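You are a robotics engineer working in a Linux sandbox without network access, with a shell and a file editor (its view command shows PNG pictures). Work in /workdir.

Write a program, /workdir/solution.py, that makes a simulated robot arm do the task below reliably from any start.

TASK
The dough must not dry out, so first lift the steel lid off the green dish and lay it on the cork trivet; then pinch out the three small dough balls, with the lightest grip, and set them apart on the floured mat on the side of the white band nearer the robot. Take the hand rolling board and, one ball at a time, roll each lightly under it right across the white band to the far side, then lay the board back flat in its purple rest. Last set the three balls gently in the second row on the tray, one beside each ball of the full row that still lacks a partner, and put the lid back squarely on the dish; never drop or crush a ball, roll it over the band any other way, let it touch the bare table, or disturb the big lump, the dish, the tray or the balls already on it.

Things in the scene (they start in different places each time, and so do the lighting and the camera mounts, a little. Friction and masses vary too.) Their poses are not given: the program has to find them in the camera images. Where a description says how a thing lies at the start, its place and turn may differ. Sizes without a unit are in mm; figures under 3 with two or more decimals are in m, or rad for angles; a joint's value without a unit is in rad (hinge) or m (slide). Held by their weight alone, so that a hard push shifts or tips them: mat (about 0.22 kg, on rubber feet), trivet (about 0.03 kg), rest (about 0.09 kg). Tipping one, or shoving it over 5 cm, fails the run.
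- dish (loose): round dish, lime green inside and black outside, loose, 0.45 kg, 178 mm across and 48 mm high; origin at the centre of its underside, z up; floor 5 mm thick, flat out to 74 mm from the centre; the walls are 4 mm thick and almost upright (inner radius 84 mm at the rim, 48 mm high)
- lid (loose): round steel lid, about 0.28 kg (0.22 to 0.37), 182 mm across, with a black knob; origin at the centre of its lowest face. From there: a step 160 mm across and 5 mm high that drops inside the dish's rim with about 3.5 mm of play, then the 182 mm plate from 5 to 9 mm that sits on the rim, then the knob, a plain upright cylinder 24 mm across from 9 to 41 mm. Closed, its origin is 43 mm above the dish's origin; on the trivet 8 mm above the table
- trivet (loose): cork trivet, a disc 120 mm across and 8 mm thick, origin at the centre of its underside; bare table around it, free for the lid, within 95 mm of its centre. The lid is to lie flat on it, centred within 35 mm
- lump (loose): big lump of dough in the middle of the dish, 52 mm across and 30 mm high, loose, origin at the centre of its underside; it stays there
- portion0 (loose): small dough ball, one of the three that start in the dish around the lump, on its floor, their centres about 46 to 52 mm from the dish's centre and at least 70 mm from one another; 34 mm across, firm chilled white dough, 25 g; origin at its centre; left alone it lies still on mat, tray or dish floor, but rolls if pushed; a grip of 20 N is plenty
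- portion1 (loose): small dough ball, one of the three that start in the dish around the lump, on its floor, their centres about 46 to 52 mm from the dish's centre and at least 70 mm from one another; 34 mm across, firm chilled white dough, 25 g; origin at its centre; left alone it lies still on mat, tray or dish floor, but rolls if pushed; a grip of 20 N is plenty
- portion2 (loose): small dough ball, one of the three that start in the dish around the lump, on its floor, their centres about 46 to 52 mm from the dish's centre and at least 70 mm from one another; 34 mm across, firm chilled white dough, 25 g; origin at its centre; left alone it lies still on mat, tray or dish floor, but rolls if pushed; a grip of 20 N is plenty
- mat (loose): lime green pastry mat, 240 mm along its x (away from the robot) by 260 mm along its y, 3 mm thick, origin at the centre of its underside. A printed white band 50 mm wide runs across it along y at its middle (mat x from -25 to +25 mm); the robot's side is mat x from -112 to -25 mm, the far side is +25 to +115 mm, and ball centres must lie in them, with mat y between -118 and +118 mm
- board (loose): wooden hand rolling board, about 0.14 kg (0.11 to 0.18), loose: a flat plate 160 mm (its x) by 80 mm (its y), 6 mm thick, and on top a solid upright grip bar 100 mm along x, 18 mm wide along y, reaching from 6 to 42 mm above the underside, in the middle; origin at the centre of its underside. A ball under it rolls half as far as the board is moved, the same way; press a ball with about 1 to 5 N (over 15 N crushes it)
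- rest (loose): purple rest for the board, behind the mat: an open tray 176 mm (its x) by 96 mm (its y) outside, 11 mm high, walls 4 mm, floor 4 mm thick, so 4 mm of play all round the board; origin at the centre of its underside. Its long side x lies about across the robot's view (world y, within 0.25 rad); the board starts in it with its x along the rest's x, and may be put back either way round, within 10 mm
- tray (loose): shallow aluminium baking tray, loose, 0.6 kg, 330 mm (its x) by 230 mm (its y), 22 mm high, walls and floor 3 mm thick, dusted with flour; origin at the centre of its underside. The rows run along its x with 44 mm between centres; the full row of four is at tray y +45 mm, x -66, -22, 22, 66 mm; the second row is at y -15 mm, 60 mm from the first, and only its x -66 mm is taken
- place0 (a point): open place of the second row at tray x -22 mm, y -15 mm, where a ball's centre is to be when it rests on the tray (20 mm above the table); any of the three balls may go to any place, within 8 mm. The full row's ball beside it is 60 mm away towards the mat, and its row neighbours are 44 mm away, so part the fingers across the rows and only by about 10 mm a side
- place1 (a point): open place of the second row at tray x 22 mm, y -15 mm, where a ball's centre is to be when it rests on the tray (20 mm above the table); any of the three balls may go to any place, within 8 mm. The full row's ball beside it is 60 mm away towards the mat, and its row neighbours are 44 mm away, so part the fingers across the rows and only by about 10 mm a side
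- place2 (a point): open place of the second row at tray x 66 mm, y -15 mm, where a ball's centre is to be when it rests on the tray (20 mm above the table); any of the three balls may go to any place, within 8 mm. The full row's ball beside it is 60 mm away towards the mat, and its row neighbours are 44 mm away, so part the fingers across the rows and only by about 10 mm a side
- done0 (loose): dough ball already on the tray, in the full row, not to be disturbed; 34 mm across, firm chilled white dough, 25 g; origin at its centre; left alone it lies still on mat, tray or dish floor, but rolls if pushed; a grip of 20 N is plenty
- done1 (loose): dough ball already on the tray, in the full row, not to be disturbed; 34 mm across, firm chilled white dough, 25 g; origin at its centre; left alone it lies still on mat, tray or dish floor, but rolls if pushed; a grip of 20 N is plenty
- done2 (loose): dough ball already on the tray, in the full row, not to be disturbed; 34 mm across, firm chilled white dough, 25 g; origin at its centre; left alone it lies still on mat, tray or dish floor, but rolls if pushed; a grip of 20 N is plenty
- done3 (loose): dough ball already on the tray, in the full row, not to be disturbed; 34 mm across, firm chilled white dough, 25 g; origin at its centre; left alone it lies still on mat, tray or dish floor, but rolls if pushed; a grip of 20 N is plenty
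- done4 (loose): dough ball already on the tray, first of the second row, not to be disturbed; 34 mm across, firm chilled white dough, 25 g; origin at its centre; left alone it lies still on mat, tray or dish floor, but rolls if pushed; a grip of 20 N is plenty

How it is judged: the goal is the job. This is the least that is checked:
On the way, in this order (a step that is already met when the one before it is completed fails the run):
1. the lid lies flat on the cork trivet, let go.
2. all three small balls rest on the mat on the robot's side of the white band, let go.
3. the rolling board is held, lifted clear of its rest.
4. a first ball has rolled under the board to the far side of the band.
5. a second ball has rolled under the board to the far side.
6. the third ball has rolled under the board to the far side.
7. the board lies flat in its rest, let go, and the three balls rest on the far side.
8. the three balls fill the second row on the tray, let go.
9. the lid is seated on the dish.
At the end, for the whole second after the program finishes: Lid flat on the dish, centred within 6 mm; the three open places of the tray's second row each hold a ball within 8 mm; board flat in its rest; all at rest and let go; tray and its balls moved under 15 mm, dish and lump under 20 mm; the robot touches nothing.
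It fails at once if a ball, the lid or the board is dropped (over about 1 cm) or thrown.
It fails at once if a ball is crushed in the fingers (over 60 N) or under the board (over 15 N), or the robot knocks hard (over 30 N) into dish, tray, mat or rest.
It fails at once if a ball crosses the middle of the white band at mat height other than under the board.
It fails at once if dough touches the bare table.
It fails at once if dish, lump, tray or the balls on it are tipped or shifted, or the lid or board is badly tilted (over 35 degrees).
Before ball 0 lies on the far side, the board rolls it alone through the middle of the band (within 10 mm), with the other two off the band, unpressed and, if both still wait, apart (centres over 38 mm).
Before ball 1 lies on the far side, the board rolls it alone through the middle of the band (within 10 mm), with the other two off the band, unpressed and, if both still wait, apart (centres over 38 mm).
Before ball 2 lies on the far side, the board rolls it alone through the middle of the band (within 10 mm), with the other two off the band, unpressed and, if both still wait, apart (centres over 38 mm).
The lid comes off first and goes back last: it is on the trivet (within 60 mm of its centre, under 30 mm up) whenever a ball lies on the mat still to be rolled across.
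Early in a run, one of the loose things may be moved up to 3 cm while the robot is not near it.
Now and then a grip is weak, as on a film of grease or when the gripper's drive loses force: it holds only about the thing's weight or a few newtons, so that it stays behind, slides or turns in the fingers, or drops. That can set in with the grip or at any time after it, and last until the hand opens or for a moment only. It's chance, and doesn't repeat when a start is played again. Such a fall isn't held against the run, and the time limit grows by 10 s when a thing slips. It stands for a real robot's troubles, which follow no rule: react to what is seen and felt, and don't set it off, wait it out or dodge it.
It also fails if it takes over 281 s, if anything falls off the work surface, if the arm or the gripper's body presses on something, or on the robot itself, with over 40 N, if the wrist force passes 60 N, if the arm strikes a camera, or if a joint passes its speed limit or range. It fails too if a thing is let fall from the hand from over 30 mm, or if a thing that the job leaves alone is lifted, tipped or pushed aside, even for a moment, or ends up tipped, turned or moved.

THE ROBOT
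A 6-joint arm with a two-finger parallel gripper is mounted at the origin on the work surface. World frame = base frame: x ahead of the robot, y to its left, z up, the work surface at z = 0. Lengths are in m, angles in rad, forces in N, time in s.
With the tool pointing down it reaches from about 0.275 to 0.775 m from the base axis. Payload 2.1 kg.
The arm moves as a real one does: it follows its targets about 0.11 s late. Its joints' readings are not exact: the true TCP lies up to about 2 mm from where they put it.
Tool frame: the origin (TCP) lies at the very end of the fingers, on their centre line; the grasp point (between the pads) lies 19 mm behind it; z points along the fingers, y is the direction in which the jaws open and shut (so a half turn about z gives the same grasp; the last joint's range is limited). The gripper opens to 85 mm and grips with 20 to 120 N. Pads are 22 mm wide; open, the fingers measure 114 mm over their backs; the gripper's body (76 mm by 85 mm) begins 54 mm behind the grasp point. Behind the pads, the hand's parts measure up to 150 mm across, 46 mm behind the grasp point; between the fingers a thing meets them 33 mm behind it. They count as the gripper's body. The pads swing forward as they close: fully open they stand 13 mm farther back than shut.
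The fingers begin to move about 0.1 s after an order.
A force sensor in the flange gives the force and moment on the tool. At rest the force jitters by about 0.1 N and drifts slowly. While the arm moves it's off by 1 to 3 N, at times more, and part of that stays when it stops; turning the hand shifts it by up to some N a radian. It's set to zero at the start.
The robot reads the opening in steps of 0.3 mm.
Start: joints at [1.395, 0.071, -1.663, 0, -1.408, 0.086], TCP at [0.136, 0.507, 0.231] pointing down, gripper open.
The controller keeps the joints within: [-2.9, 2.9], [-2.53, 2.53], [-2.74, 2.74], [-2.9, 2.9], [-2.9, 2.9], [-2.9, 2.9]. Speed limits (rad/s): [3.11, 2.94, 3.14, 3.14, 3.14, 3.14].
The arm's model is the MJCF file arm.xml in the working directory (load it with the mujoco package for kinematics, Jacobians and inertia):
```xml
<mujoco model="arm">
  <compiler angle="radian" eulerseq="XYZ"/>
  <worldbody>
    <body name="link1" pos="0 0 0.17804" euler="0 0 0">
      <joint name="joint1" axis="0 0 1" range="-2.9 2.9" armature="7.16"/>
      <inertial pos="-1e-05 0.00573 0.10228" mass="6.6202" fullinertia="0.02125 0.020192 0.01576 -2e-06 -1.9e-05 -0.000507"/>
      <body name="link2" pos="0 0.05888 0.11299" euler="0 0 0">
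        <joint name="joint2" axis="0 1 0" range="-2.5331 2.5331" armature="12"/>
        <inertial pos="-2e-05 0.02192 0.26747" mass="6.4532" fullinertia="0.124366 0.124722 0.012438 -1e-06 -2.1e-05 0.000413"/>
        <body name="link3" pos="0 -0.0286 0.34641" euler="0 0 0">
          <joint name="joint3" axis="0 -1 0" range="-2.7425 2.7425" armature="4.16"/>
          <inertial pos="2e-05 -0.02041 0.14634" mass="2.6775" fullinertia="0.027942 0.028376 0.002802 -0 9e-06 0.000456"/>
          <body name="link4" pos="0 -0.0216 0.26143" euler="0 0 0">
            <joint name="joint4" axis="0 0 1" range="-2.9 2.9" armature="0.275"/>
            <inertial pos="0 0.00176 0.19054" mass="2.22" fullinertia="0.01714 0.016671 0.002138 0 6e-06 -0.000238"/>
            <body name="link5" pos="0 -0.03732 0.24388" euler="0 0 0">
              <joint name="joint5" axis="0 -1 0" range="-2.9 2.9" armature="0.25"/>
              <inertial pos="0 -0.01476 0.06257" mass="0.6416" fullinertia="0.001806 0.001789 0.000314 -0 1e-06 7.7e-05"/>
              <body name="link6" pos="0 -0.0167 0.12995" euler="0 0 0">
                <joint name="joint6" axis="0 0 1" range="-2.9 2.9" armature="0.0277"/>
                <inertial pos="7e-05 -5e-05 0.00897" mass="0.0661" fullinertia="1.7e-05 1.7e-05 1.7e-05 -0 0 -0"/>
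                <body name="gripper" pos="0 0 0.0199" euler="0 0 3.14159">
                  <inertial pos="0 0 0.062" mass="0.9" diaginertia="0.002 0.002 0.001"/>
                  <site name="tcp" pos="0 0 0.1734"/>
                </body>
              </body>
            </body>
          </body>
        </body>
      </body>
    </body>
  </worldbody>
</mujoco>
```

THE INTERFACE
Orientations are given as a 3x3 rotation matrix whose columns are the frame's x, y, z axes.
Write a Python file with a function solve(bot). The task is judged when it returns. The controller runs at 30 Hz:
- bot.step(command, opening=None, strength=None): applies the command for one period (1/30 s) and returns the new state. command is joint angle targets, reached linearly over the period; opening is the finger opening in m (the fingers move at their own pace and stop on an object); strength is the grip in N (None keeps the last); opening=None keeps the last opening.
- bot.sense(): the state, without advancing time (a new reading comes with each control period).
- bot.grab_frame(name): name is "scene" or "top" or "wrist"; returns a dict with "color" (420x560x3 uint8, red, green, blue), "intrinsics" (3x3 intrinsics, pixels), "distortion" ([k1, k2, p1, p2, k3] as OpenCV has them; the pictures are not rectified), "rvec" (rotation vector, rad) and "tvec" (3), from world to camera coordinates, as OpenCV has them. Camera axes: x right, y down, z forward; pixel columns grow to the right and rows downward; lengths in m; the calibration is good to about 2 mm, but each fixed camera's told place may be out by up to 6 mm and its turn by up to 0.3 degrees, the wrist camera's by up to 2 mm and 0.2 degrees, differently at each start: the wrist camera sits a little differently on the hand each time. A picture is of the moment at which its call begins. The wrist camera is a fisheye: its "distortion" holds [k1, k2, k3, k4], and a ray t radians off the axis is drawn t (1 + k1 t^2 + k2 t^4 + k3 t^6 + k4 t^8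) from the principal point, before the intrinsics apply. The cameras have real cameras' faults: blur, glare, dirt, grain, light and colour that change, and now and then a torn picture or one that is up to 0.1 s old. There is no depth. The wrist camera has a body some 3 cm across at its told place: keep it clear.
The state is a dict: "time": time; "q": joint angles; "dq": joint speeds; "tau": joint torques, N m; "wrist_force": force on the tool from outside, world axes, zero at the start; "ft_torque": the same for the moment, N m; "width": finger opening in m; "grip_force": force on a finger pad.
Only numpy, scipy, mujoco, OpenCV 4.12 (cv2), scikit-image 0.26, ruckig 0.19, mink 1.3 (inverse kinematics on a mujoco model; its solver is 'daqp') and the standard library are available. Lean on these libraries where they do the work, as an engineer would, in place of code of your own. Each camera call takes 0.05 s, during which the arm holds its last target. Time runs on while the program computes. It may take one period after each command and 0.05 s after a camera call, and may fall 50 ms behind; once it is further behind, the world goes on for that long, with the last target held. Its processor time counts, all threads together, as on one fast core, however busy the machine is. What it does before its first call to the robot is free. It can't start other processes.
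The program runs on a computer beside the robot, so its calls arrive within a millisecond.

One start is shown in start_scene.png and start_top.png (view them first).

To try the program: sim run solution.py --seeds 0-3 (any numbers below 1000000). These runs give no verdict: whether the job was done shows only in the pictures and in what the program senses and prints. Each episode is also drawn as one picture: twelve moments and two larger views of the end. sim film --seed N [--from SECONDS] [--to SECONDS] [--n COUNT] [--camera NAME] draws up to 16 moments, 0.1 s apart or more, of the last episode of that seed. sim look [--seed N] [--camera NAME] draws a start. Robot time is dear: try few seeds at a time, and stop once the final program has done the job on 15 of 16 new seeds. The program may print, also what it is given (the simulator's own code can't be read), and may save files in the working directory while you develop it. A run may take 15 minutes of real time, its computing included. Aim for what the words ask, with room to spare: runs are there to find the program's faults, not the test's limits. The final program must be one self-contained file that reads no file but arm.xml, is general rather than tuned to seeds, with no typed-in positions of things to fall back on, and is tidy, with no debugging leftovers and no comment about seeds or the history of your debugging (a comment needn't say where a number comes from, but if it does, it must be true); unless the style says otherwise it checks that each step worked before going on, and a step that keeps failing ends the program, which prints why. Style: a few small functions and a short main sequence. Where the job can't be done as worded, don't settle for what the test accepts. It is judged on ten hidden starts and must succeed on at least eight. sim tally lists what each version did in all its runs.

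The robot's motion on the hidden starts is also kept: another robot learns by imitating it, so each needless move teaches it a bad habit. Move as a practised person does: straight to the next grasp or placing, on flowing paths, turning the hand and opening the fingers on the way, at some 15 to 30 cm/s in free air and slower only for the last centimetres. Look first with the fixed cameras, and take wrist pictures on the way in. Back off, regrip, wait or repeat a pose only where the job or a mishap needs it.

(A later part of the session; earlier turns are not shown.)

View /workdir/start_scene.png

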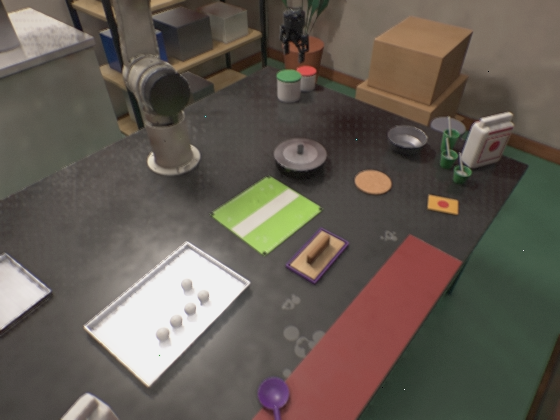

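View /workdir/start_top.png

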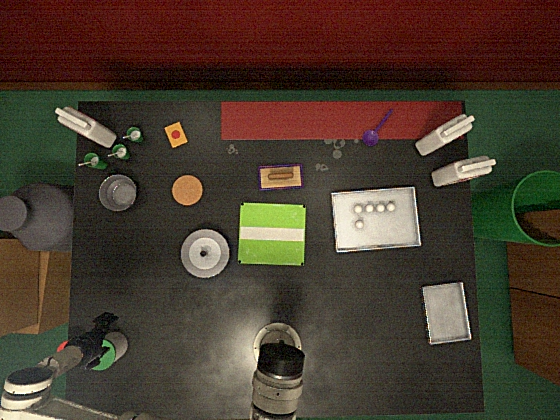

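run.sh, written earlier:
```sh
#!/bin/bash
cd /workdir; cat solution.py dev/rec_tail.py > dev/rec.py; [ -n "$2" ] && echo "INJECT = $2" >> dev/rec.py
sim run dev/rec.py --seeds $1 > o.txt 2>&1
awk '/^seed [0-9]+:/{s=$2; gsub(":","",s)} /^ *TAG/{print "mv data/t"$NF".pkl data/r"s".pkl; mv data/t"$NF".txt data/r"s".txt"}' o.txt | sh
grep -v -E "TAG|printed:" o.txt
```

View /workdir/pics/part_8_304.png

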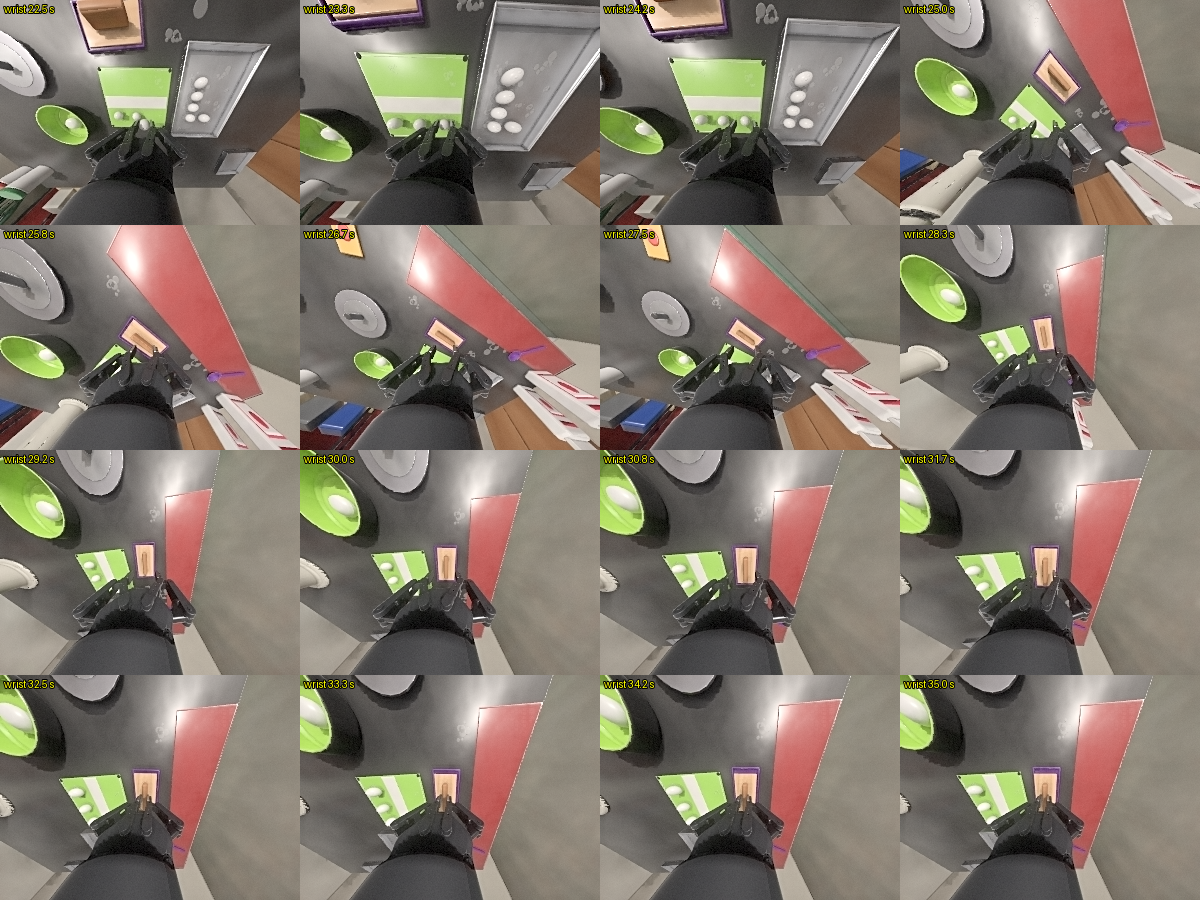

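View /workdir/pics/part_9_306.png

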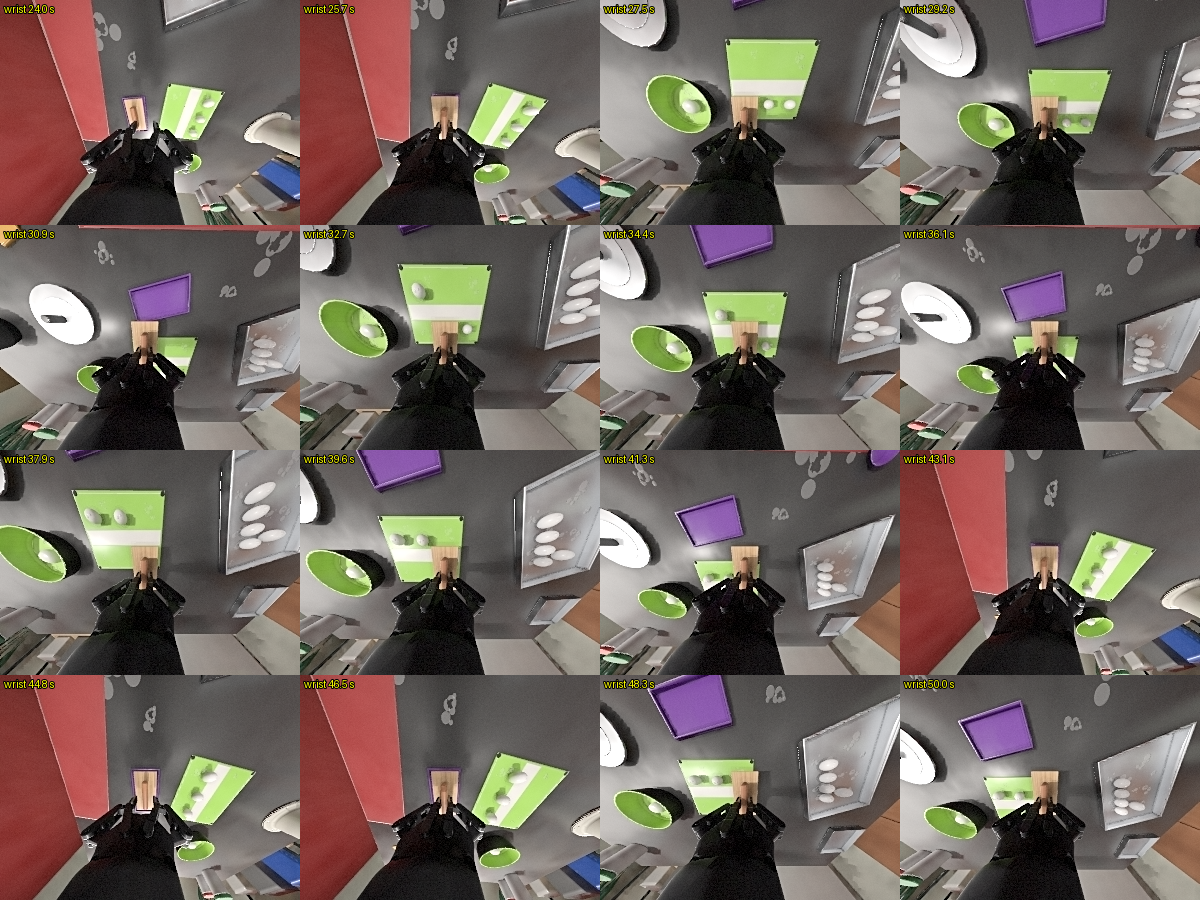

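```bash
cd /workdir && dev/run.sh 304,306 | grep -v -E "shifted|caught"; head -6 data/r304.txt; awk '$1>23.5 && $1<40 || $1+0==0' data/r304.txt | head -90
```

```text
seed 304: ran (58.82 s, 1.17 s of it while the program computed)
  peaks (forces smoothed over 0.04 s; joint_speed as a share of its limit): {'wrist_N': 57.23, 'joint_speed': 0.75}
    roll_balls: the fingers met something on the way down to the board [t=25.1]
    roll_balls: the board will not go into the rest [t=37.0]
    roll_balls: the board will not go into the rest [t=43.9]
    roll_balls: the board will not go into the rest [t=50.1]
    roll_balls: the board will not go into the rest [t=56.1]
    Stopped: roll_balls failed 5 times, last because the board will not go into the rest [t=56.1] [t=56.1]
seed 306: ran (76.33 s, 0.73 s of it while the program computed)
  peaks (forces smoothed over 0.04 s; joint_speed as a share of its limit): {'wrist_N': 6.97, 'joint_speed': 0.7}
    Done.
seed 304 drawn, picture: /workdir/pics/film_62_304.png
seed 306 drawn, picture: /workdir/pics/film_62_306.png
2 run
    0.20 search 491-53j yaw 0.00 z 0.000 score 0.92
    0.20 search 510-342j yaw 0.00 z 0.000 score 0.92
    0.20 search 410+215j yaw 0.00 z 0.043 score 0.81
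    0.20 search 715-15j yaw 1.57 z 0.004 score 0.75
    0.20 search 615+330j yaw 0.00 z 0.000 score 0.88
    1.72 spot lid     405.0  222.5 yaw  0.000 off  9.0 dz  -0.0 q 1.00 d 0.23 hyaw 1.31  
   24.07 spot rest    715.1   -7.8 yaw  1.652 off  7.2 dz  -0.0 q 0.80 d 0.11 hyaw 0.55  
   24.07 spot board   717.6  -15.3 yaw  1.644 off  2.7 dz   0.0 q 0.57 d 0.11 hyaw 0.55  
   24.45 spot rest    713.8   -7.5 yaw  1.639 off  1.4 dz   0.0 q 1.00 d 0.03 hyaw 1.07  
   24.45 spot board   716.2  -15.0 yaw  1.629 off  1.5 dz   0.0 q 0.61 d 0.04 hyaw 1.07  
roll_balls: the fingers met something on the way down to the board [t=25.1]
   26.27 search 726-20j yaw 1.40 z 0.004 score 0.51
   26.27 spot board   709.7    1.6 yaw  1.491 off 27.2 dz  -1.0 q 0.57 d 0.08 hyaw 0.54 free 
   26.83 spot rest    717.5   -6.9 yaw  1.491 off  3.8 dz  -0.0 q 0.96 d 0.08 hyaw 0.57  
   26.83 spot board   725.2    0.9 yaw  1.490 off 20.9 dz  -3.2 q 0.63 d 0.07 hyaw 0.57 free 
   27.22 spot rest    716.6   -6.4 yaw  1.491 off  1.0 dz  -0.0 q 0.98 d 0.08 hyaw 0.97  
   27.22 spot board   718.5   -2.1 yaw  1.494 off 19.5 dz  20.6 q 0.77 d 0.07 hyaw 0.97 free 
   27.43 spot rest    716.0   -6.2 yaw  1.492 off  0.6 dz  -0.0 q 0.98 d 0.08 hyaw 1.25  
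   27.43 spot board   723.8   -1.6 yaw  1.480 off  5.4 dz  -0.4 q 0.86 d 0.07 hyaw 1.25 free 
   27.62 spot rest    715.6   -6.5 yaw  1.491 off  0.5 dz  -0.0 q 0.98 d 0.08 hyaw 1.41  
   27.62 spot board   722.4   -0.6 yaw  1.477 off  1.7 dz  -1.5 q 0.89 d 0.07 hyaw 1.41 free 
   30.33 spot board   721.5   -0.1 yaw  1.479 off  1.1 dz  -8.6 q 0.87 d 0.08 hyaw 1.48 free 
   30.82 spot rest    717.4   -7.0 yaw  1.483 off  1.9 dz  -0.0 q 1.00 d 0.09 hyaw 1.48  
   30.82 spot board   724.4   -0.3 yaw  1.478 off  1.9 dz  -3.0 q 0.91 d 0.08 hyaw 1.48 free 
   30.82 spot board   724.4   -0.3 yaw  1.478 off  0.0 dz  -0.0 q 0.91 d 0.08 hyaw 1.48 free 
   30.82 GRASP board w 17.2 yaw 1.48
   31.00 spot board   724.4   -0.3 yaw  1.480 off  0.2 dz   0.4 q 0.94 d 0.08 hyaw 1.48 free 
   31.18 spot board   723.0   -0.0 yaw  1.480 off  0.9 dz   0.9 q 0.89 d 0.08 hyaw 1.48 free 
   31.73 TOUCH board gap 10.3 offset 0.6-1.9j -26.5
   31.88 spot board   721.8   -0.9 yaw  1.475 off  7.6 dz   9.5 q 0.87 d 0.07 hyaw 1.48 free 
   31.88 spot board   724.2   -0.6 yaw  1.478 off  9.3 dz  -3.3 q 0.92 d 0.07 hyaw 1.48 free 
the board caught on the rest
   31.88 spot rest    717.4   -7.3 yaw  1.480 off  0.3 dz  -0.0 q 1.00 d 0.08 hyaw 1.48  
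   32.67 TOUCH board gap 10.2 offset 0.6-1.9j -26.5
   32.82 spot board   724.6   -0.6 yaw  1.478 off  9.2 dz  -3.8 q 0.92 d 0.07 hyaw 1.48 free 
the board has shifted in the fingers
   32.82 spot board   724.6   -0.6 yaw  1.478 off  0.0 dz  -0.1 q 0.93 d 0.07 hyaw 1.48 free 
the board caught on the rest
   32.82 spot rest    717.6   -7.3 yaw  1.481 off  0.2 dz  -0.0 q 1.00 d 0.08 hyaw 1.48  
   33.90 TOUCH board gap 6.6 offset 7.7-7.6j -30.3
   34.05 spot board   719.5   -1.7 yaw  1.481 off  6.1 dz   3.5 q 0.85 d 0.07 hyaw 1.48 free 
   34.05 spot board   717.1   -2.3 yaw  1.480 off  5.4 dz  15.6 q 0.80 d 0.07 hyaw 1.48 free 
the board caught on the rest
   34.05 spot rest    713.4   -8.0 yaw  1.483 off  4.2 dz  -0.0 q 1.00 d 0.08 hyaw 1.48  
   35.03 TOUCH board gap 6.7 offset 7.7-7.6j -30.3
   35.18 spot board   715.3   -1.3 yaw  1.487 off  6.6 dz   3.0 q 0.91 d 0.07 hyaw 1.49 free 
   35.18 spot board   715.3   -1.4 yaw  1.487 off  6.5 dz   2.9 q 0.90 d 0.07 hyaw 1.49 free 
the board has shifted in the fingers
the board caught on the rest
   35.18 spot rest    709.0   -7.7 yaw  1.490 off  4.4 dz  -0.0 q 1.00 d 0.08 hyaw 1.49  
   36.17 TOUCH board gap 12.7 offset 14.1-8.6j -27.4
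   36.32 spot board   707.0   -2.6 yaw  1.529 off  6.3 dz   7.7 q 0.79 d 0.06 hyaw 1.49 free 
   36.32 spot board   704.5   -4.0 yaw  1.532 off  6.5 dz  18.0 q 0.98 d 0.06 hyaw 1.49 free 
the board caught on the rest
   36.32 spot rest    701.6   -8.3 yaw  1.532 off  7.5 dz  -0.0 q 1.00 d 0.07 hyaw 1.49  
roll_balls: the board will not go into the rest [t=37.0]
   37.53 spot board   701.9   -3.8 yaw  1.529 off  4.8 dz   7.2 q 0.92 d 0.06 hyaw 1.53 free 
   37.95 spot board   696.3   -6.3 yaw  1.528 off  6.8 dz   1.2 q 0.79 d 0.07 hyaw 1.53 free 
   38.17 spot board   697.2   -6.0 yaw  1.529 off  5.3 dz   7.7 q 0.88 d 0.07 hyaw 1.53 free 
   38.38 spot board   701.1   -4.1 yaw  1.527 off  4.2 dz   2.7 q 0.88 d 0.06 hyaw 1.53 free 
   38.60 spot board   701.6   -3.8 yaw  1.529 off  4.4 dz   1.8 q 0.88 d 0.06 hyaw 1.53 free 
the board has shifted in the fingers
   39.12 TOUCH board gap 14.8 offset 18.5-8.6j -25.6
   39.27 spot board   703.5   -3.9 yaw  1.528 off  4.8 dz   7.2 q 0.87 d 0.06 hyaw 1.53 free 
   39.27 spot board   703.7   -3.9 yaw  1.529 off  4.9 dz   7.0 q 0.87 d 0.06 hyaw 1.53 free 
the board has shifted in the fingers
the board caught on the rest
   39.27 spot rest    700.5   -8.6 yaw  1.530 off  1.1 dz  -0.0 q 0.88 d 0.06 hyaw 1.53  
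the board has shifted in the fingers
the board caught on the rest
the board has shifted in the fingers
the board caught on the rest
the board has shifted in the fingers
the board caught on the rest
the board has shifted in the fingers
the board caught on the rest
roll_balls: the board will not go into the rest [t=43.9]
the board caught on the rest
the board has shifted in the fingers
the board caught on the rest
the board caught on the rest
the board caught on the rest
the board has shifted in the fingers
the board caught on the rest
roll_balls: the board will not go into the rest [t=50.1]
the board has shifted in the fingers
the board caught on the rest
the board has shifted in the fingers
the board caught on the rest
the board has shifted in the fingers
the board caught on the rest
the board caught on the rest
the board caught on the rest
roll_balls: the board will not go into the rest [t=56.1]
Stopped: roll_balls failed 5 times, last because the board will not go into the rest [t=56.1] [t=56.1]
```

```bash
cd /workdir && python3 dev/plot.py 304 23.4-25.6 t | cut -c1-120; python3 dev/showt.py 304 24.07,24.45,26.27,27.62,30.82,32.82
```

View /workdir/m.png

```text
23.40 cz 42.26 p [ 450.79 -137.44   25.27] F [-2.7  4.3 -1.5] M [0.05 0.04 0.02] [44.  0.]
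23.43 cz 48.10 p [ 451.23 -137.52   30.55] F [-2.6  3.9 -1.5] M [0.05 0.04 0.03] [47.6  0. ]
23.47 cz 53.98 p [ 451.78 -137.57   36.24] F [-2.7  3.4 -0.9] M [0.04 0.04 0.03] [49.9  0. ]
23.50 cz 59.75 p [ 452.48 -137.51   42.17] F [-2.5  3.5 -1.5] M [0.03 0.04 0.03] [49.9  0. ]
23.53 cz 65.32 p [ 453.45 -137.28   48.24] F [-2.1  4.4 -1.3] M [0.04 0.04 0.02] [49.9  0. ]
23.57 cz 70.53 p [ 454.81 -136.83   54.3 ] F [-2.5  4.5 -0.7] M [0.05 0.06 0.03] [49.9  0. ]
23.60 cz 75.29 p [ 456.71 -136.14   60.3 ] F [-2.4  4.4 -1.2] M [0.02 0.06 0.02] [49.9  0. ]
23.63 cz 79.45 p [ 459.25 -135.13   66.08] F [-3.3  3.9 -0.3] M [0.03 0.08 0.03] [49.9  0. ]
23.67 cz 82.89 p [ 462.52 -133.78   71.53] F [-3.1  3.9  0.3] M [0.04 0.07 0.02] [49.9  0. ]
23.70 cz 85.52 p [ 466.6  -132.08   76.63] F [-3.8  3.1 -0.5] M [0.02 0.08 0.02] [49.9  0. ]
23.73 cz 87.41 p [ 471.52 -129.99   81.24] F [-2.8  2.9 -0.2] M [0.01 0.07 0.02] [49.9  0. ]
23.77 cz 88.67 p [ 477.19 -127.53   85.13] F [-3.5  3.2  0.8] M [0.03 0.08 0.02] [49.9  0. ]
23.80 cz 89.44 p [ 483.48 -124.71   88.19] F [-3.1  3.9  0.1] M [0.02 0.08 0.02] [49.9  0. ]
23.83 cz 89.83 p [ 490.27 -121.57   90.38] F [-3.2  3.7  0.9] M [0.02 0.06 0.02] [49.9  0. ]
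23.87 cz 89.98 p [ 497.45 -118.15   91.79] F [-3.7  3.9  1.1] M [0.04 0.05 0.01] [49.9  0. ]
23.90 cz 90.00 p [ 504.95 -114.53   92.57] F [-3.4  3.8  1.1] M [0.03 0.06 0.02] [49.9  0. ]
23.93 cz 90.00 p [ 512.66 -110.76   92.84] F [-2.3  3.4 -0.6] M [0.02 0.04 0.02] [49.9  0. ]
23.97 cz 90.00 p [ 520.53 -106.9    92.81] F [-2.8  2.3 -1.9] M [0.03 0.03 0.01] [49.9  0. ]
24.00 cz 90.00 p [ 528.51 -102.99   92.61] F [-3.6  2.3  0.1] M [0.04 0.04 0.02] [49.9  0. ]
24.03 cz 90.00 p [536.53 -99.09  92.36] F [-4.   0.7 -0.1] M [0.02 0.02 0.01] [49.9  0. ]
24.07 cz 90.00 p [544.62 -95.18  92.13] F [-2.4  1.5 -0.1] M [0.02 0.04 0.  ] [49.9  0. ]
24.15 cz 90.00 p [566.51 -84.98  92.03] F [-0.1  1.6 -0.5] M [ 0.06 -0.11  0.01] [49.9  0. ]
24.18 cz 90.00 p [573.34 -81.56  91.43] F [-2.2  0.3 -1.5] M [0.01 0.04 0.01] [49.9  0. ]
24.22 cz 90.00 p [580.35 -78.02  91.32] F [-2.6 -0.3 -1.1] M [0.  0.1 0. ] [49.9  0. ]
24.25 cz 90.00 p [588.52 -74.25  91.65] F [-2.3 -0.6 -0.2] M [0.01 0.05 0.02] [49.9  0. ]
24.28 cz 90.00 p [597.27 -70.38  92.04] F [-1.5  0.  -1.2] M [0.01 0.01 0.01] [49.9  0. ]
24.32 cz 89.99 p [605.97 -66.45  92.27] F [-1.4  0.2 -1.2] M [0.01 0.   0.01] [49.9  0. ]
24.35 cz 89.88 p [614.43 -62.52  92.31] F [-1.7  0.4 -0.8] M [0.   0.02 0.01] [49.9  0. ]
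24.38 cz 89.55 p [622.7  -58.62  92.23] F [-2.1  0.3 -0.8] M [-0.01  0.01  0.02] [49.9  0. ]
24.42 cz 88.88 p [630.9  -54.75  92.09] F [-0.4  0.3  0.2] M [0.01 0.01 0.01] [49.9  0. ]
24.45 cz 86.50 p [639.11 -50.89  91.88] F [-2.   0.1 -0.5] M [-0.    0.04  0.  ] [49.9  0. ]
24.53 cz 82.52 p [661.14 -40.89  90.42] F [ 1.  -1.3  0.8] M [ 0.04 -0.13  0.  ] [49.9  0. ]
24.57 cz 79.77 p [667.71 -37.64  88.58] F [-1.1 -0.2  0.2] M [0. 0. 0.] [49.9  0. ]
24.60 cz 76.81 p [674.11 -34.44  86.67] F [-2.  -0.6  0.4] M [-0.    0.05  0.01] [49.9  0. ]
24.63 cz 73.76 p [681.14 -31.18  84.61] F [-1.3 -0.1  1.2] M [0.01 0.01 0.01] [49.9  0. ]
24.67 cz 70.63 p [688.04 -28.04  82.07] F [-0.5  0.2  0.7] M [ 0.01 -0.04  0.01] [49.9  0. ]
24.70 cz 67.43 p [694.09 -25.12  78.97] F [-0.2  0.5  1. ] M [ 0.02 -0.05  0.01] [49.9  0. ]
24.73 cz 64.16 p [699.04 -22.55  75.43] F [-0.8  0.7  0.6] M [ 0.02 -0.04  0.01] [49.9  0. ]
24.77 cz 60.81 p [702.99 -20.39  71.7 ] F [-0.2 -0.  -0.2] M [ 0.03 -0.05  0.01] [49.9  0. ]
24.80 cz 57.38 p [705.93 -18.62  68.  ] F [-0.1  0.3 -0.6] M [ 0.03 -0.03 -0.  ] [49.9  0. ]
24.83 cz 53.86 p [708.19 -17.26  64.43] F [-0.9  0.  -0.4] M [ 0.02 -0.01  0.01] [49.9  0. ]
24.87 cz 50.23 p [710.12 -16.26  60.99] F [-0.8 -0.2 -0.1] M [ 0.03 -0.02  0.  ] [49.9  0. ]
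24.90 cz 46.50 p [711.63 -15.58  57.66] F [-1.2 -0.1  0.8] M [ 0.03 -0.01  0.02] [49.9  0. ]
24.93 cz 42.67 p [712.7  -15.15  54.34] F [-1.   1.  -0.4] M [ 0.03 -0.    0.02] [49.9  0. ]
24.97 cz 38.73 p [713.42 -14.91  50.97] F [-1.5  1.4 -0.5] M [ 0.02 -0.01 -0.  ] [49.9  0. ]
25.00 cz 34.76 p [713.95 -14.81  47.63] F [-2.4  1.3 -0.4] M [0.01 0.03 0.  ] [49.9  0. ]
25.03 cz 30.87 p [714.54 -14.79  44.42] F [-1.9 -0.4  0.4] M [0.   0.01 0.01] [49.9  0. ]
25.07 cz 27.20 p [714.98 -14.75  41.07] F [-1.4  0.2  1.1] M [0.02 0.01 0.01] [49.9  0. ]
25.10 cz 23.86 p [715.49 -14.93  38.83] F [-9.6  3.4 70.1] M [0.5  1.52 0.66] [50.1 30.1]
25.13 cz 40.83 p [717.04 -15.35  38.56] F [-10.5   2.4  69.4] M [0.3  1.52 0.64] [50.1 29.1]
25.17 cz 40.83 p [718.37 -15.35  39.03] F [-2.5  1.  35.1] M [0.05 0.25 0.38] [50.1 15.3]
25.20 cz 40.83 p [718.09 -15.08  39.86] F [-0.9  1.4  5.7] M [ 0.06 -0.09  0.07] [50.1  2.9]
25.23 cz 40.83 p [716.91 -14.69  40.77] F [-1.7  2.3  0. ] M [0.06 0.03 0.02] [50.1  0.3]
25.27 cz 40.83 p [716.06 -14.63  41.61] F [-1.8  2.6 -0.6] M [0.03 0.05 0.  ] [50.1  0. ]
25.30 cz 40.85 p [715.75 -14.65  42.22] F [-1.3  2.  -0.6] M [0.01 0.03 0.01] [50.1  0. ]
25.33 cz 41.00 p [715.65 -14.66  42.55] F [-1.6  1.9 -0.8] M [0.02 0.01 0.01] [50.1  0. ]
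25.37 cz 41.39 p [715.51 -14.66  42.55] F [-1.7  1.6 -0.6] M [0.03 0.02 0.01] [50.1  0. ]
25.40 cz 42.16 p [715.34 -14.67  42.52] F [-2.   1.8 -0.4] M [0.03 0.02 0.  ] [51.8  0. ]
25.43 cz 43.42 p [715.11 -14.67  42.48] F [-1.6  2.1 -0.2] M [0.02 0.02 0.02] [52.1  0. ]
25.47 cz 45.31 p [714.8  -14.69  42.48] F [-1.9  2.3 -0.4] M [0.04 0.02 0.01] [52.1  0. ]
25.50 cz 47.94 p [714.38 -14.7   42.67] F [-1.4  2.2  0.3] M [0.03 0.   0.01] [52.1  0. ]
25.53 cz 51.32 p [713.83 -14.73  43.22] F [-1.   1.8 -0.1] M [ 0.02  0.01 -0.  ] [52.1  0. ]
25.57 cz 55.32 p [713.32 -14.75  44.5 ] F [-1.4  1.7 -0.9] M [0.02 0.02 0.01] [52.1  0. ]
25.60 cz 59.83 p [713.05 -14.76  46.73] F [-1.4  2.1 -1.9] M [0.02 0.02 0.01] [52.1  0. ]
```

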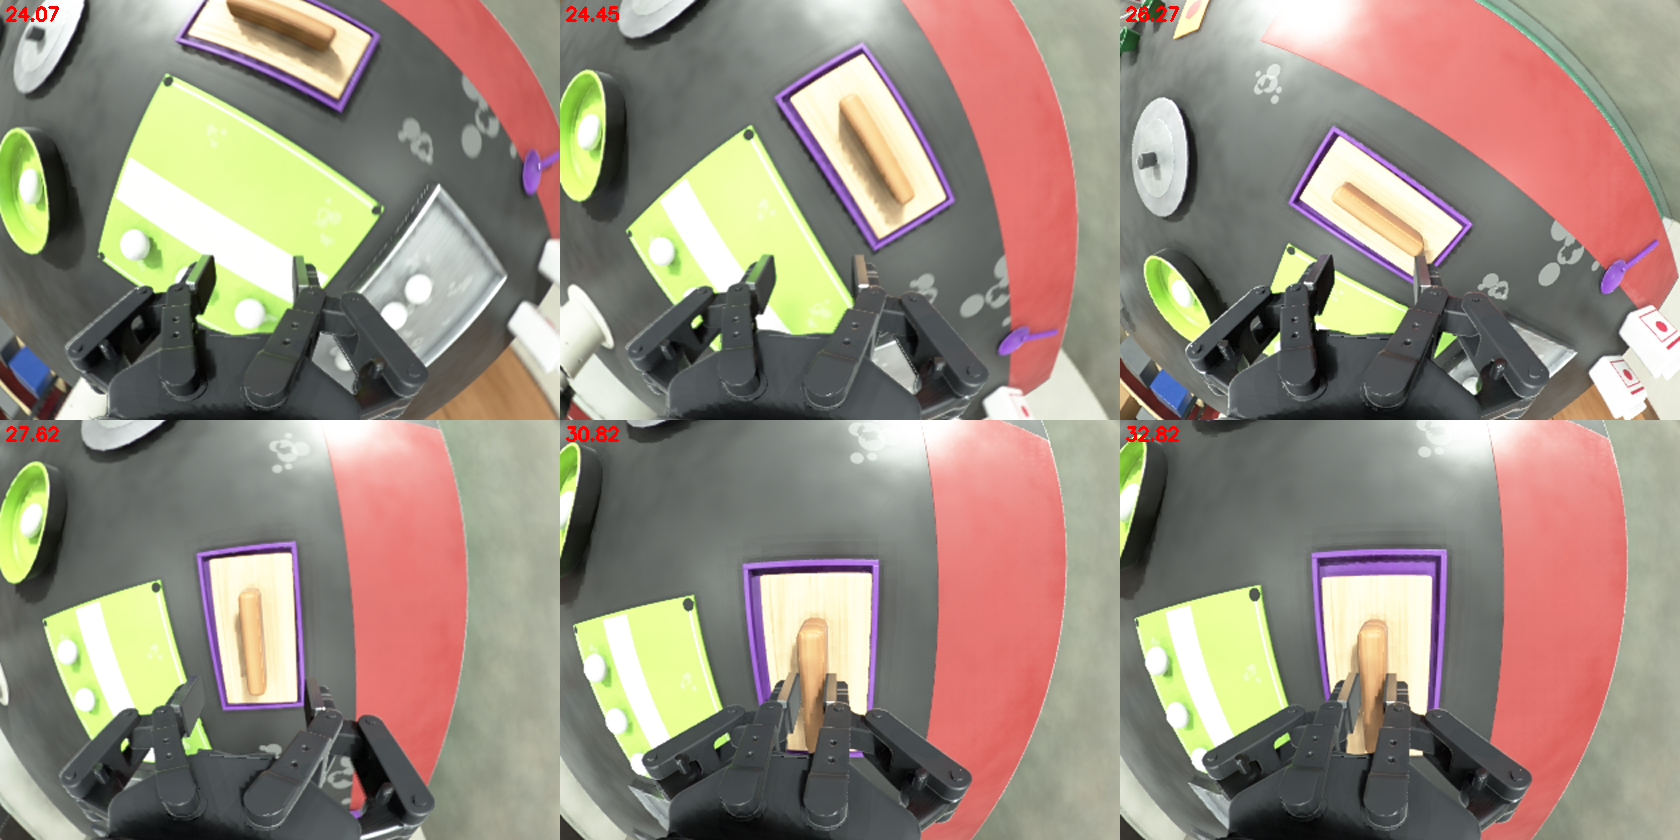

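```bash
cd /workdir && cat > dev/t14.py <<'EOF'
from lib import *
import solution as S
tints={'brown':[1,-.6,-.4],'a':[1,-.3,-.3],'b':[1,-.15,-.45],'c':[1,0,-.5],'d':[1,-.3,-.45],'e':[.8,0,-.35]}
for r in sys.argv[1:]:
    vs,st=load(r); L=[l.split() for l in open(f'data/r{r}.txt')]
    g=[float(x[0]) for x in L if x[1:3]==['GRASP','board']]
    g0=g[0]; gl=g[-1] if r not in('304','15') else g0
    rest=[x for x in L if x[1:3]==['spot','rest'] and float(x[0])<=g0+.01]
    def view(t): return min((v for v in vs if v[1]=='wrist'),key=lambda v:abs(v[0]-t))[2]
    print('==',r)
    for name,t in tints.items():
        b=Thing('board',[box(.16,.08,.006,np.float32(t))],Pose(0,0,0),BAR); out=[]
        for x in rest[-3:]:
            p=Pose(complex(float(x[3]),float(x[4]))/1e3,float(x[6]),.004)
            q,sh=b.spot(view(float(x[0])),p._replace(xy=p.xy+.006-.005j),.055); d=seen_from(p,q.xy)*1e3
            out.append(f'{d.real:4.1f},{d.imag:4.1f}({sh:.2f})')
        v=view(gl); x=[x for x in L if x[1:3]==['spot','board'] and abs(float(x[0])-gl)<.01][0]
        p=Pose(complex(float(x[3]),float(x[4]))/1e3,float(x[6]),.004); p,_=b.spot(v,p,.012); off=relative(v.hand,p)
        ts=sorted({gl}|{float(x[0]) for x in L if x[1:3]==['spot','board'] and x[-1]=='free' and float(x[0])>gl})[:10]; fl=[]
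        for tt in ts:
            v=view(tt); gs=Pose(within(v.hand,off.xy),v.hand.yaw+off.yaw,v.hand.z+off.z)
            q,sh=b.spot(v,gs,.012,True); fl.append(f'{(q.z-gs.z)*1e3:4.1f}'+('' if sh>.7 else '?'))
        print(f'  {name:6s}',' '.join(out),'| dz',' '.join(fl))
EOF
python3 dev/t14.py 304 306 202 100 101 103 14 5 6 8
```

```text
== 304
  brown  -0.5,-8.0(0.68) -0.4,-7.9(0.65)  7.3, 7.9(0.75) | dz -7.2 -6.6 -6.2  4.0  3.5  7.5  6.5  0.3?  2.1 -6.9
  a      -0.9,-1.4(0.97) -0.6,-1.3(0.97) -2.6,-6.2(1.00) | dz  5.8  6.5 -2.5 -3.8 -3.7 -4.4 -4.1 -3.2 -2.7 -3.0
  b      -0.9,-1.4(0.97) -0.6,-1.3(0.97) -0.7,-3.8(1.00) | dz -3.1 -3.1 -2.4 -3.7 -3.7 -4.3 -3.9 -3.1 -2.6 -2.9
  c      -0.9,-1.4(1.00) -0.6,-1.3(0.97) -0.7,-3.7(1.00) | dz -3.3 -3.4 -2.5 -3.8 -3.9 -4.5 -4.0 -3.3 -2.8 -3.0
  d      -0.9,-1.4(0.98) -0.6,-1.3(0.98) -0.8,-3.8(1.00) | dz -2.6 -2.5 -2.2 -3.4 -3.4 -3.8 -3.6 -2.9 -2.3 -2.5
  e      -0.9,-1.4(1.00) -0.6,-1.3(1.00) -2.4,-6.0(0.85) | dz  5.6 -3.6 -2.6 -3.9 -3.9 -4.6 -4.2 -3.3 -2.9 -3.1
== 306
  brown  -1.2,-0.8(0.81) -1.1,-1.2(1.00) -1.3, 0.5(1.00) | dz -4.5 -3.9 -3.8 -3.7 -4.3 -3.7 -4.2 -3.3 -3.6
  a      -9.1,-1.6(0.80) -8.9,-1.3(1.00) -1.3, 0.4(1.00) | dz -4.8 -4.2 -4.3 -3.6 -4.4 -3.9 -4.4 -3.5 -3.8
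  b      -1.4,-1.1(0.84) -1.2,-1.3(1.00) -1.3, 0.4(1.00) | dz -4.8 -4.6 -4.4  0.2 -4.7 -3.9 -4.7 -3.5 -3.8
  c      -1.4,-1.3(0.81) -1.1,-1.3(1.00) -1.3, 0.4(1.00) | dz -4.8 -4.9 -4.6  0.2 -5.0 -4.0 -4.9 -3.6 -3.9
  d      -1.4,-1.1(0.84) -1.2,-1.2(1.00) -1.3, 0.4(1.00) | dz -4.7 -4.2 -4.2 -3.7 -4.4 -3.8 -4.4 -3.4 -3.9
  e      -1.4,-1.4(0.80) -8.7,-1.4(0.88) -1.3, 0.4(1.00) | dz -4.8 -4.9 -4.6  0.3 -5.0 -4.0 -4.8 -3.5 -3.9
== 202
  brown   1.2, 0.8(0.94)  1.4, 1.2(0.93)  1.5, 1.2(1.00) | dz -4.3 -3.9 -3.8 -3.7 -4.0 -3.6 -4.0 -3.3 -4.0
  a       1.1, 0.6(0.95)  1.5, 1.1(0.91)  1.5, 1.0(1.00) | dz -4.5 -4.3 -4.5 -3.8 -4.4 -4.2 -4.7 -3.7 -4.3
  b       1.1, 0.6(0.94)  1.5, 1.1(0.91)  1.5, 1.0(1.00) | dz -4.4 -4.5 -4.6 -3.6 -4.8 -4.2 -4.8 -3.7 -4.3
  c       1.1, 0.6(0.94)  1.5, 1.1(0.91)  1.5, 1.0(1.00) | dz -4.4 -4.6 -4.9 -3.6 -5.3 -4.6 -5.3 -3.6 -4.3
  d       1.1, 0.6(0.94)  1.4, 1.1(0.91)  1.5, 1.0(1.00) | dz -4.4 -4.2 -4.1 -3.6 -4.3 -3.9 -4.4 -3.6 -4.2
  e       1.1, 0.5(0.94)  1.5, 1.1(0.91)  1.5, 1.0(1.00) | dz -4.5 -4.6 -5.0 -3.8 -5.4 -4.8 -5.4 -3.7 -4.3
== 100
  brown   0.2,-2.0(0.94)  1.0,-0.7(1.00)  1.0,-0.0(1.00) | dz -3.1 -3.4 -4.2 -3.1 -3.8 -2.8 -3.9 -3.1 -2.7
  a       0.4,-2.6(0.91)  1.0,-0.8(1.00)  1.1,-0.0(1.00) | dz -3.5 -4.3 -5.1  0.9 -4.7 -3.3 -4.7 -3.5 -3.0
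  b       0.4,-2.6(0.91)  1.0,-0.8(1.00)  1.0,-0.1(1.00) | dz -3.4 -4.3 -5.1 -3.6 -4.6 -3.3 -4.7 -3.3 -3.0
  c       0.4,-2.7(0.91)  1.1,-0.9(1.00)  1.0,-0.0(1.00) | dz -3.4 -4.2 -5.1 -3.8 -4.8 -3.6 -5.2 -3.3 -3.0
  d       0.4,-2.4(0.94)  1.0,-0.8(1.00)  1.0,-0.1(1.00) | dz -3.4 -3.9 -5.0 -3.4 -4.1 -3.1 -4.2 -3.2 -2.9
  e       0.5,-2.7(0.93)  1.0,-0.9(1.00)  1.1,-0.1(1.00) | dz -3.5 -4.4 -4.9?  0.7 -5.2 -3.5 -5.3 -3.4 -3.0
== 101
  brown   1.3,-12.3(0.49)  1.6,-0.3(0.95)  1.3,-0.1(1.00) | dz -2.4 -2.6 -2.9 -2.1 -2.8 -2.0 -2.6 -2.0 -1.7
  a       2.7,-13.8(0.51)  1.5,-0.3(0.97)  1.1,-0.1(1.00) | dz -2.7 -3.4 -4.3 -2.8 -3.8 -2.8 -3.6 -2.5 -2.0
  b       2.5,-13.5(0.54)  1.5,-0.2(0.98)  1.1,-0.2(1.00) | dz -2.6 -2.5 -4.2 -3.2 -3.8 -3.0 -3.6 -2.4 -2.0
  c       2.6,-13.5(0.51)  1.5,-0.3(0.98)  1.1,-0.2(1.00) | dz -2.6 -2.2 -4.5 -3.6 -4.1 -3.2 -3.8 -2.5 -2.0
  d       0.6,-12.7(0.49)  1.5,-0.3(0.97)  1.2,-0.2(1.00) | dz -2.6 -3.3 -3.7 -2.8 -3.4 -2.5 -3.4 -2.3 -1.9
  e       2.7,-13.6(0.54)  1.5,-0.3(0.98)  1.1,-0.2(1.00) | dz -2.6 -2.5 -4.8 -3.6 -4.2 -3.3 -3.9 -2.6 -2.1
== 103
  brown  -1.5,-5.7(0.71)  0.4, 1.3(0.94)  0.2, 0.4(1.00) | dz -3.1 -2.9 -3.3 -3.1 -3.4 -1.2 -3.3 -1.3 -2.2
  a      -1.2,-6.1(0.72)  0.5, 1.0(0.99)  0.2, 0.2(1.00) | dz -3.3 -3.0 -4.0 -3.3 -3.9 -2.1 -4.0 -2.4 -2.8
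  b      -1.4,-6.2(0.72)  0.4, 1.0(0.99)  0.2, 0.2(1.00) | dz -3.3 -2.9 -4.0 -3.4 -3.9 -1.8 -3.9 -2.3 -2.7
  c      -1.3,-6.1(0.73)  0.4, 1.0(1.00)  0.2, 0.2(1.00) | dz -3.3 -2.8 -4.3 -3.3 -4.2 -2.0 -4.2 -2.4 -2.7
  d      -1.4,-6.0(0.72)  0.4, 1.1(0.97)  0.2, 0.3(1.00) | dz -3.2 -2.9 -3.7 -3.2 -3.6 -1.6 -3.6 -2.0 -2.7
  e      -1.3,-6.1(0.73)  0.4, 1.0(0.97)  0.2, 0.2(1.00) | dz -3.3 -2.7 -4.4 -3.3 -4.4 -2.1 -4.5 -2.5 -2.7
== 14
  brown   1.0, 0.1(0.63)  1.2, 1.8(0.98)  1.4, 0.9(1.00) | dz -3.2 -2.8 -3.4 -3.1 -3.3 -3.1 -3.2 -2.4 -2.3
  a       1.7,-2.3(0.64)  1.3, 1.3(0.96)  1.2, 1.0(1.00) | dz -3.2 -3.3 -4.0 -3.5 -4.3 -3.4 -3.9 -2.6 -2.5
  b       2.0, 1.9(0.75)  1.3, 1.4(0.97)  1.3, 1.0(1.00) | dz -3.2 -3.4 -4.0 -3.6 -4.6 -3.6 -4.2 -2.6 -2.5
  c       1.6,-0.8(0.67)  1.3, 1.4(0.97)  1.3, 1.0(1.00) | dz -3.2 -3.5 -4.0 -3.9 -5.4 -3.7 -4.5 -2.8 -2.5
  d       1.2,-0.6(0.65)  1.2, 1.5(0.97)  1.3, 1.0(1.00) | dz -3.2 -3.2 -3.8 -3.4 -3.8 -3.3 -3.7 -2.7 -2.4
  e       1.7,-1.2(0.62)  1.3, 1.3(0.96)  1.3, 1.0(1.00) | dz -3.2 -3.5 -3.9 -3.9 -5.6 -3.7 -4.6 -2.7 -2.5
== 5
  brown  -0.3,-1.2(1.00)  0.4,-0.7(1.00) -0.7,-4.0(0.73) | dz -4.7 -4.1 -4.3 -3.7 -4.0 -3.8 -4.3 -3.6 -3.9
  a      -0.2,-1.3(1.00)  0.3,-0.7(1.00)  0.3,-2.6(1.00) | dz -4.7 -4.2 -4.9 -3.8 -4.5 -3.9 -4.7 -3.6 -4.0
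  b      -0.3,-1.3(1.00)  0.3,-0.7(1.00)  0.3,-2.7(1.00) | dz -4.6 -4.1 -5.1 -3.8 -4.6 -3.9 -4.8 -3.6 -3.9
  c      -0.3,-1.3(1.00)  0.2,-0.7(1.00)  0.3,-2.7(1.00) | dz -4.6 -4.1 -5.3 -3.8 -5.0 -4.0 -5.0 -3.5 -3.8
  d      -0.3,-1.3(1.00)  0.3,-0.7(1.00)  0.4,-2.7(1.00) | dz -4.6 -4.1 -4.7 -3.8 -4.3 -3.8 -4.6 -3.6 -3.9
  e      -0.3,-1.3(1.00)  0.3,-0.7(1.00)  0.3,-2.6(1.00) | dz -4.6 -3.9 -5.4 -3.7 -5.1 -4.0 -5.0 -3.5 -3.8
== 6
  brown   1.8,-0.8(0.86)  1.2, 0.7(0.91)  1.1, 1.4(1.00) | dz -2.6 -1.7 -2.3 -2.3 -2.6 -2.6 -2.6 -1.8 -2.0
  a       1.8,-1.1(0.80)  1.2, 0.5(1.00)  1.1, 1.4(1.00) | dz -2.3 -2.0 -2.5 -2.6 -3.2 -3.0 -3.1 -2.1 -2.1
  b       2.0,-1.3(0.89)  1.2, 0.5(1.00)  1.1, 1.4(1.00) | dz -2.2 -2.0 -3.7 -2.6 -4.6 -3.1 -3.7 -1.9 -2.0
  c       2.0,-1.3(0.82)  1.3, 0.5(1.00)  1.1, 1.4(1.00) | dz -2.2 -2.1 -4.3  3.8 -6.0 -4.1 -5.5 -2.0 -2.0
  d       1.9,-1.1(0.89)  1.2, 0.5(1.00)  1.1, 1.4(1.00) | dz -2.3 -2.0 -2.5 -2.4 -3.0 -2.8 -2.9 -2.1 -2.1
  e       2.0,-1.4(0.86)  1.2, 0.5(1.00)  1.1, 1.4(1.00) | dz -2.2 -2.1 -4.5  3.8 -6.2? -4.3 -5.9 -2.0 -2.1
== 8
  brown  -0.5,-1.7(0.94) -1.1,-0.8(1.00) -1.3,-0.8(1.00) | dz -3.0 -2.7 -3.0 -2.9 -3.3 -2.9 -3.2 -1.9 -1.9
  a      -0.2,-2.1(0.94) -0.9,-0.7(1.00) -1.3,-0.7(1.00) | dz -3.2 -2.9 -3.7 -3.2 -4.1 -3.1 -4.2 -2.4 -2.5
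  b      -0.2,-2.2(0.94) -0.9,-0.7(1.00) -1.2,-0.7(1.00) | dz -3.1 -2.9 -3.8 -3.3 -4.2 -3.2 -4.2 -2.5 -2.4
  c      -0.2,-2.2(0.94) -0.9,-0.7(1.00) -1.2,-0.7(1.00) | dz -3.1 -2.8 -3.8 -3.7 -4.5 -3.6 -4.4 -2.5 -2.4
  d      -0.3,-1.9(0.94) -0.9,-0.8(1.00) -1.2,-0.7(1.00) | dz -3.1 -2.8 -3.4 -3.2 -3.9 -3.1 -3.8 -2.3 -2.4
  e      -0.2,-2.3(0.94) -0.9,-0.7(1.00) -1.3,-0.7(1.00) | dz -3.2 -2.8 -3.7 -3.6 -4.5 -3.5 -4.4 -2.6 -2.4
```

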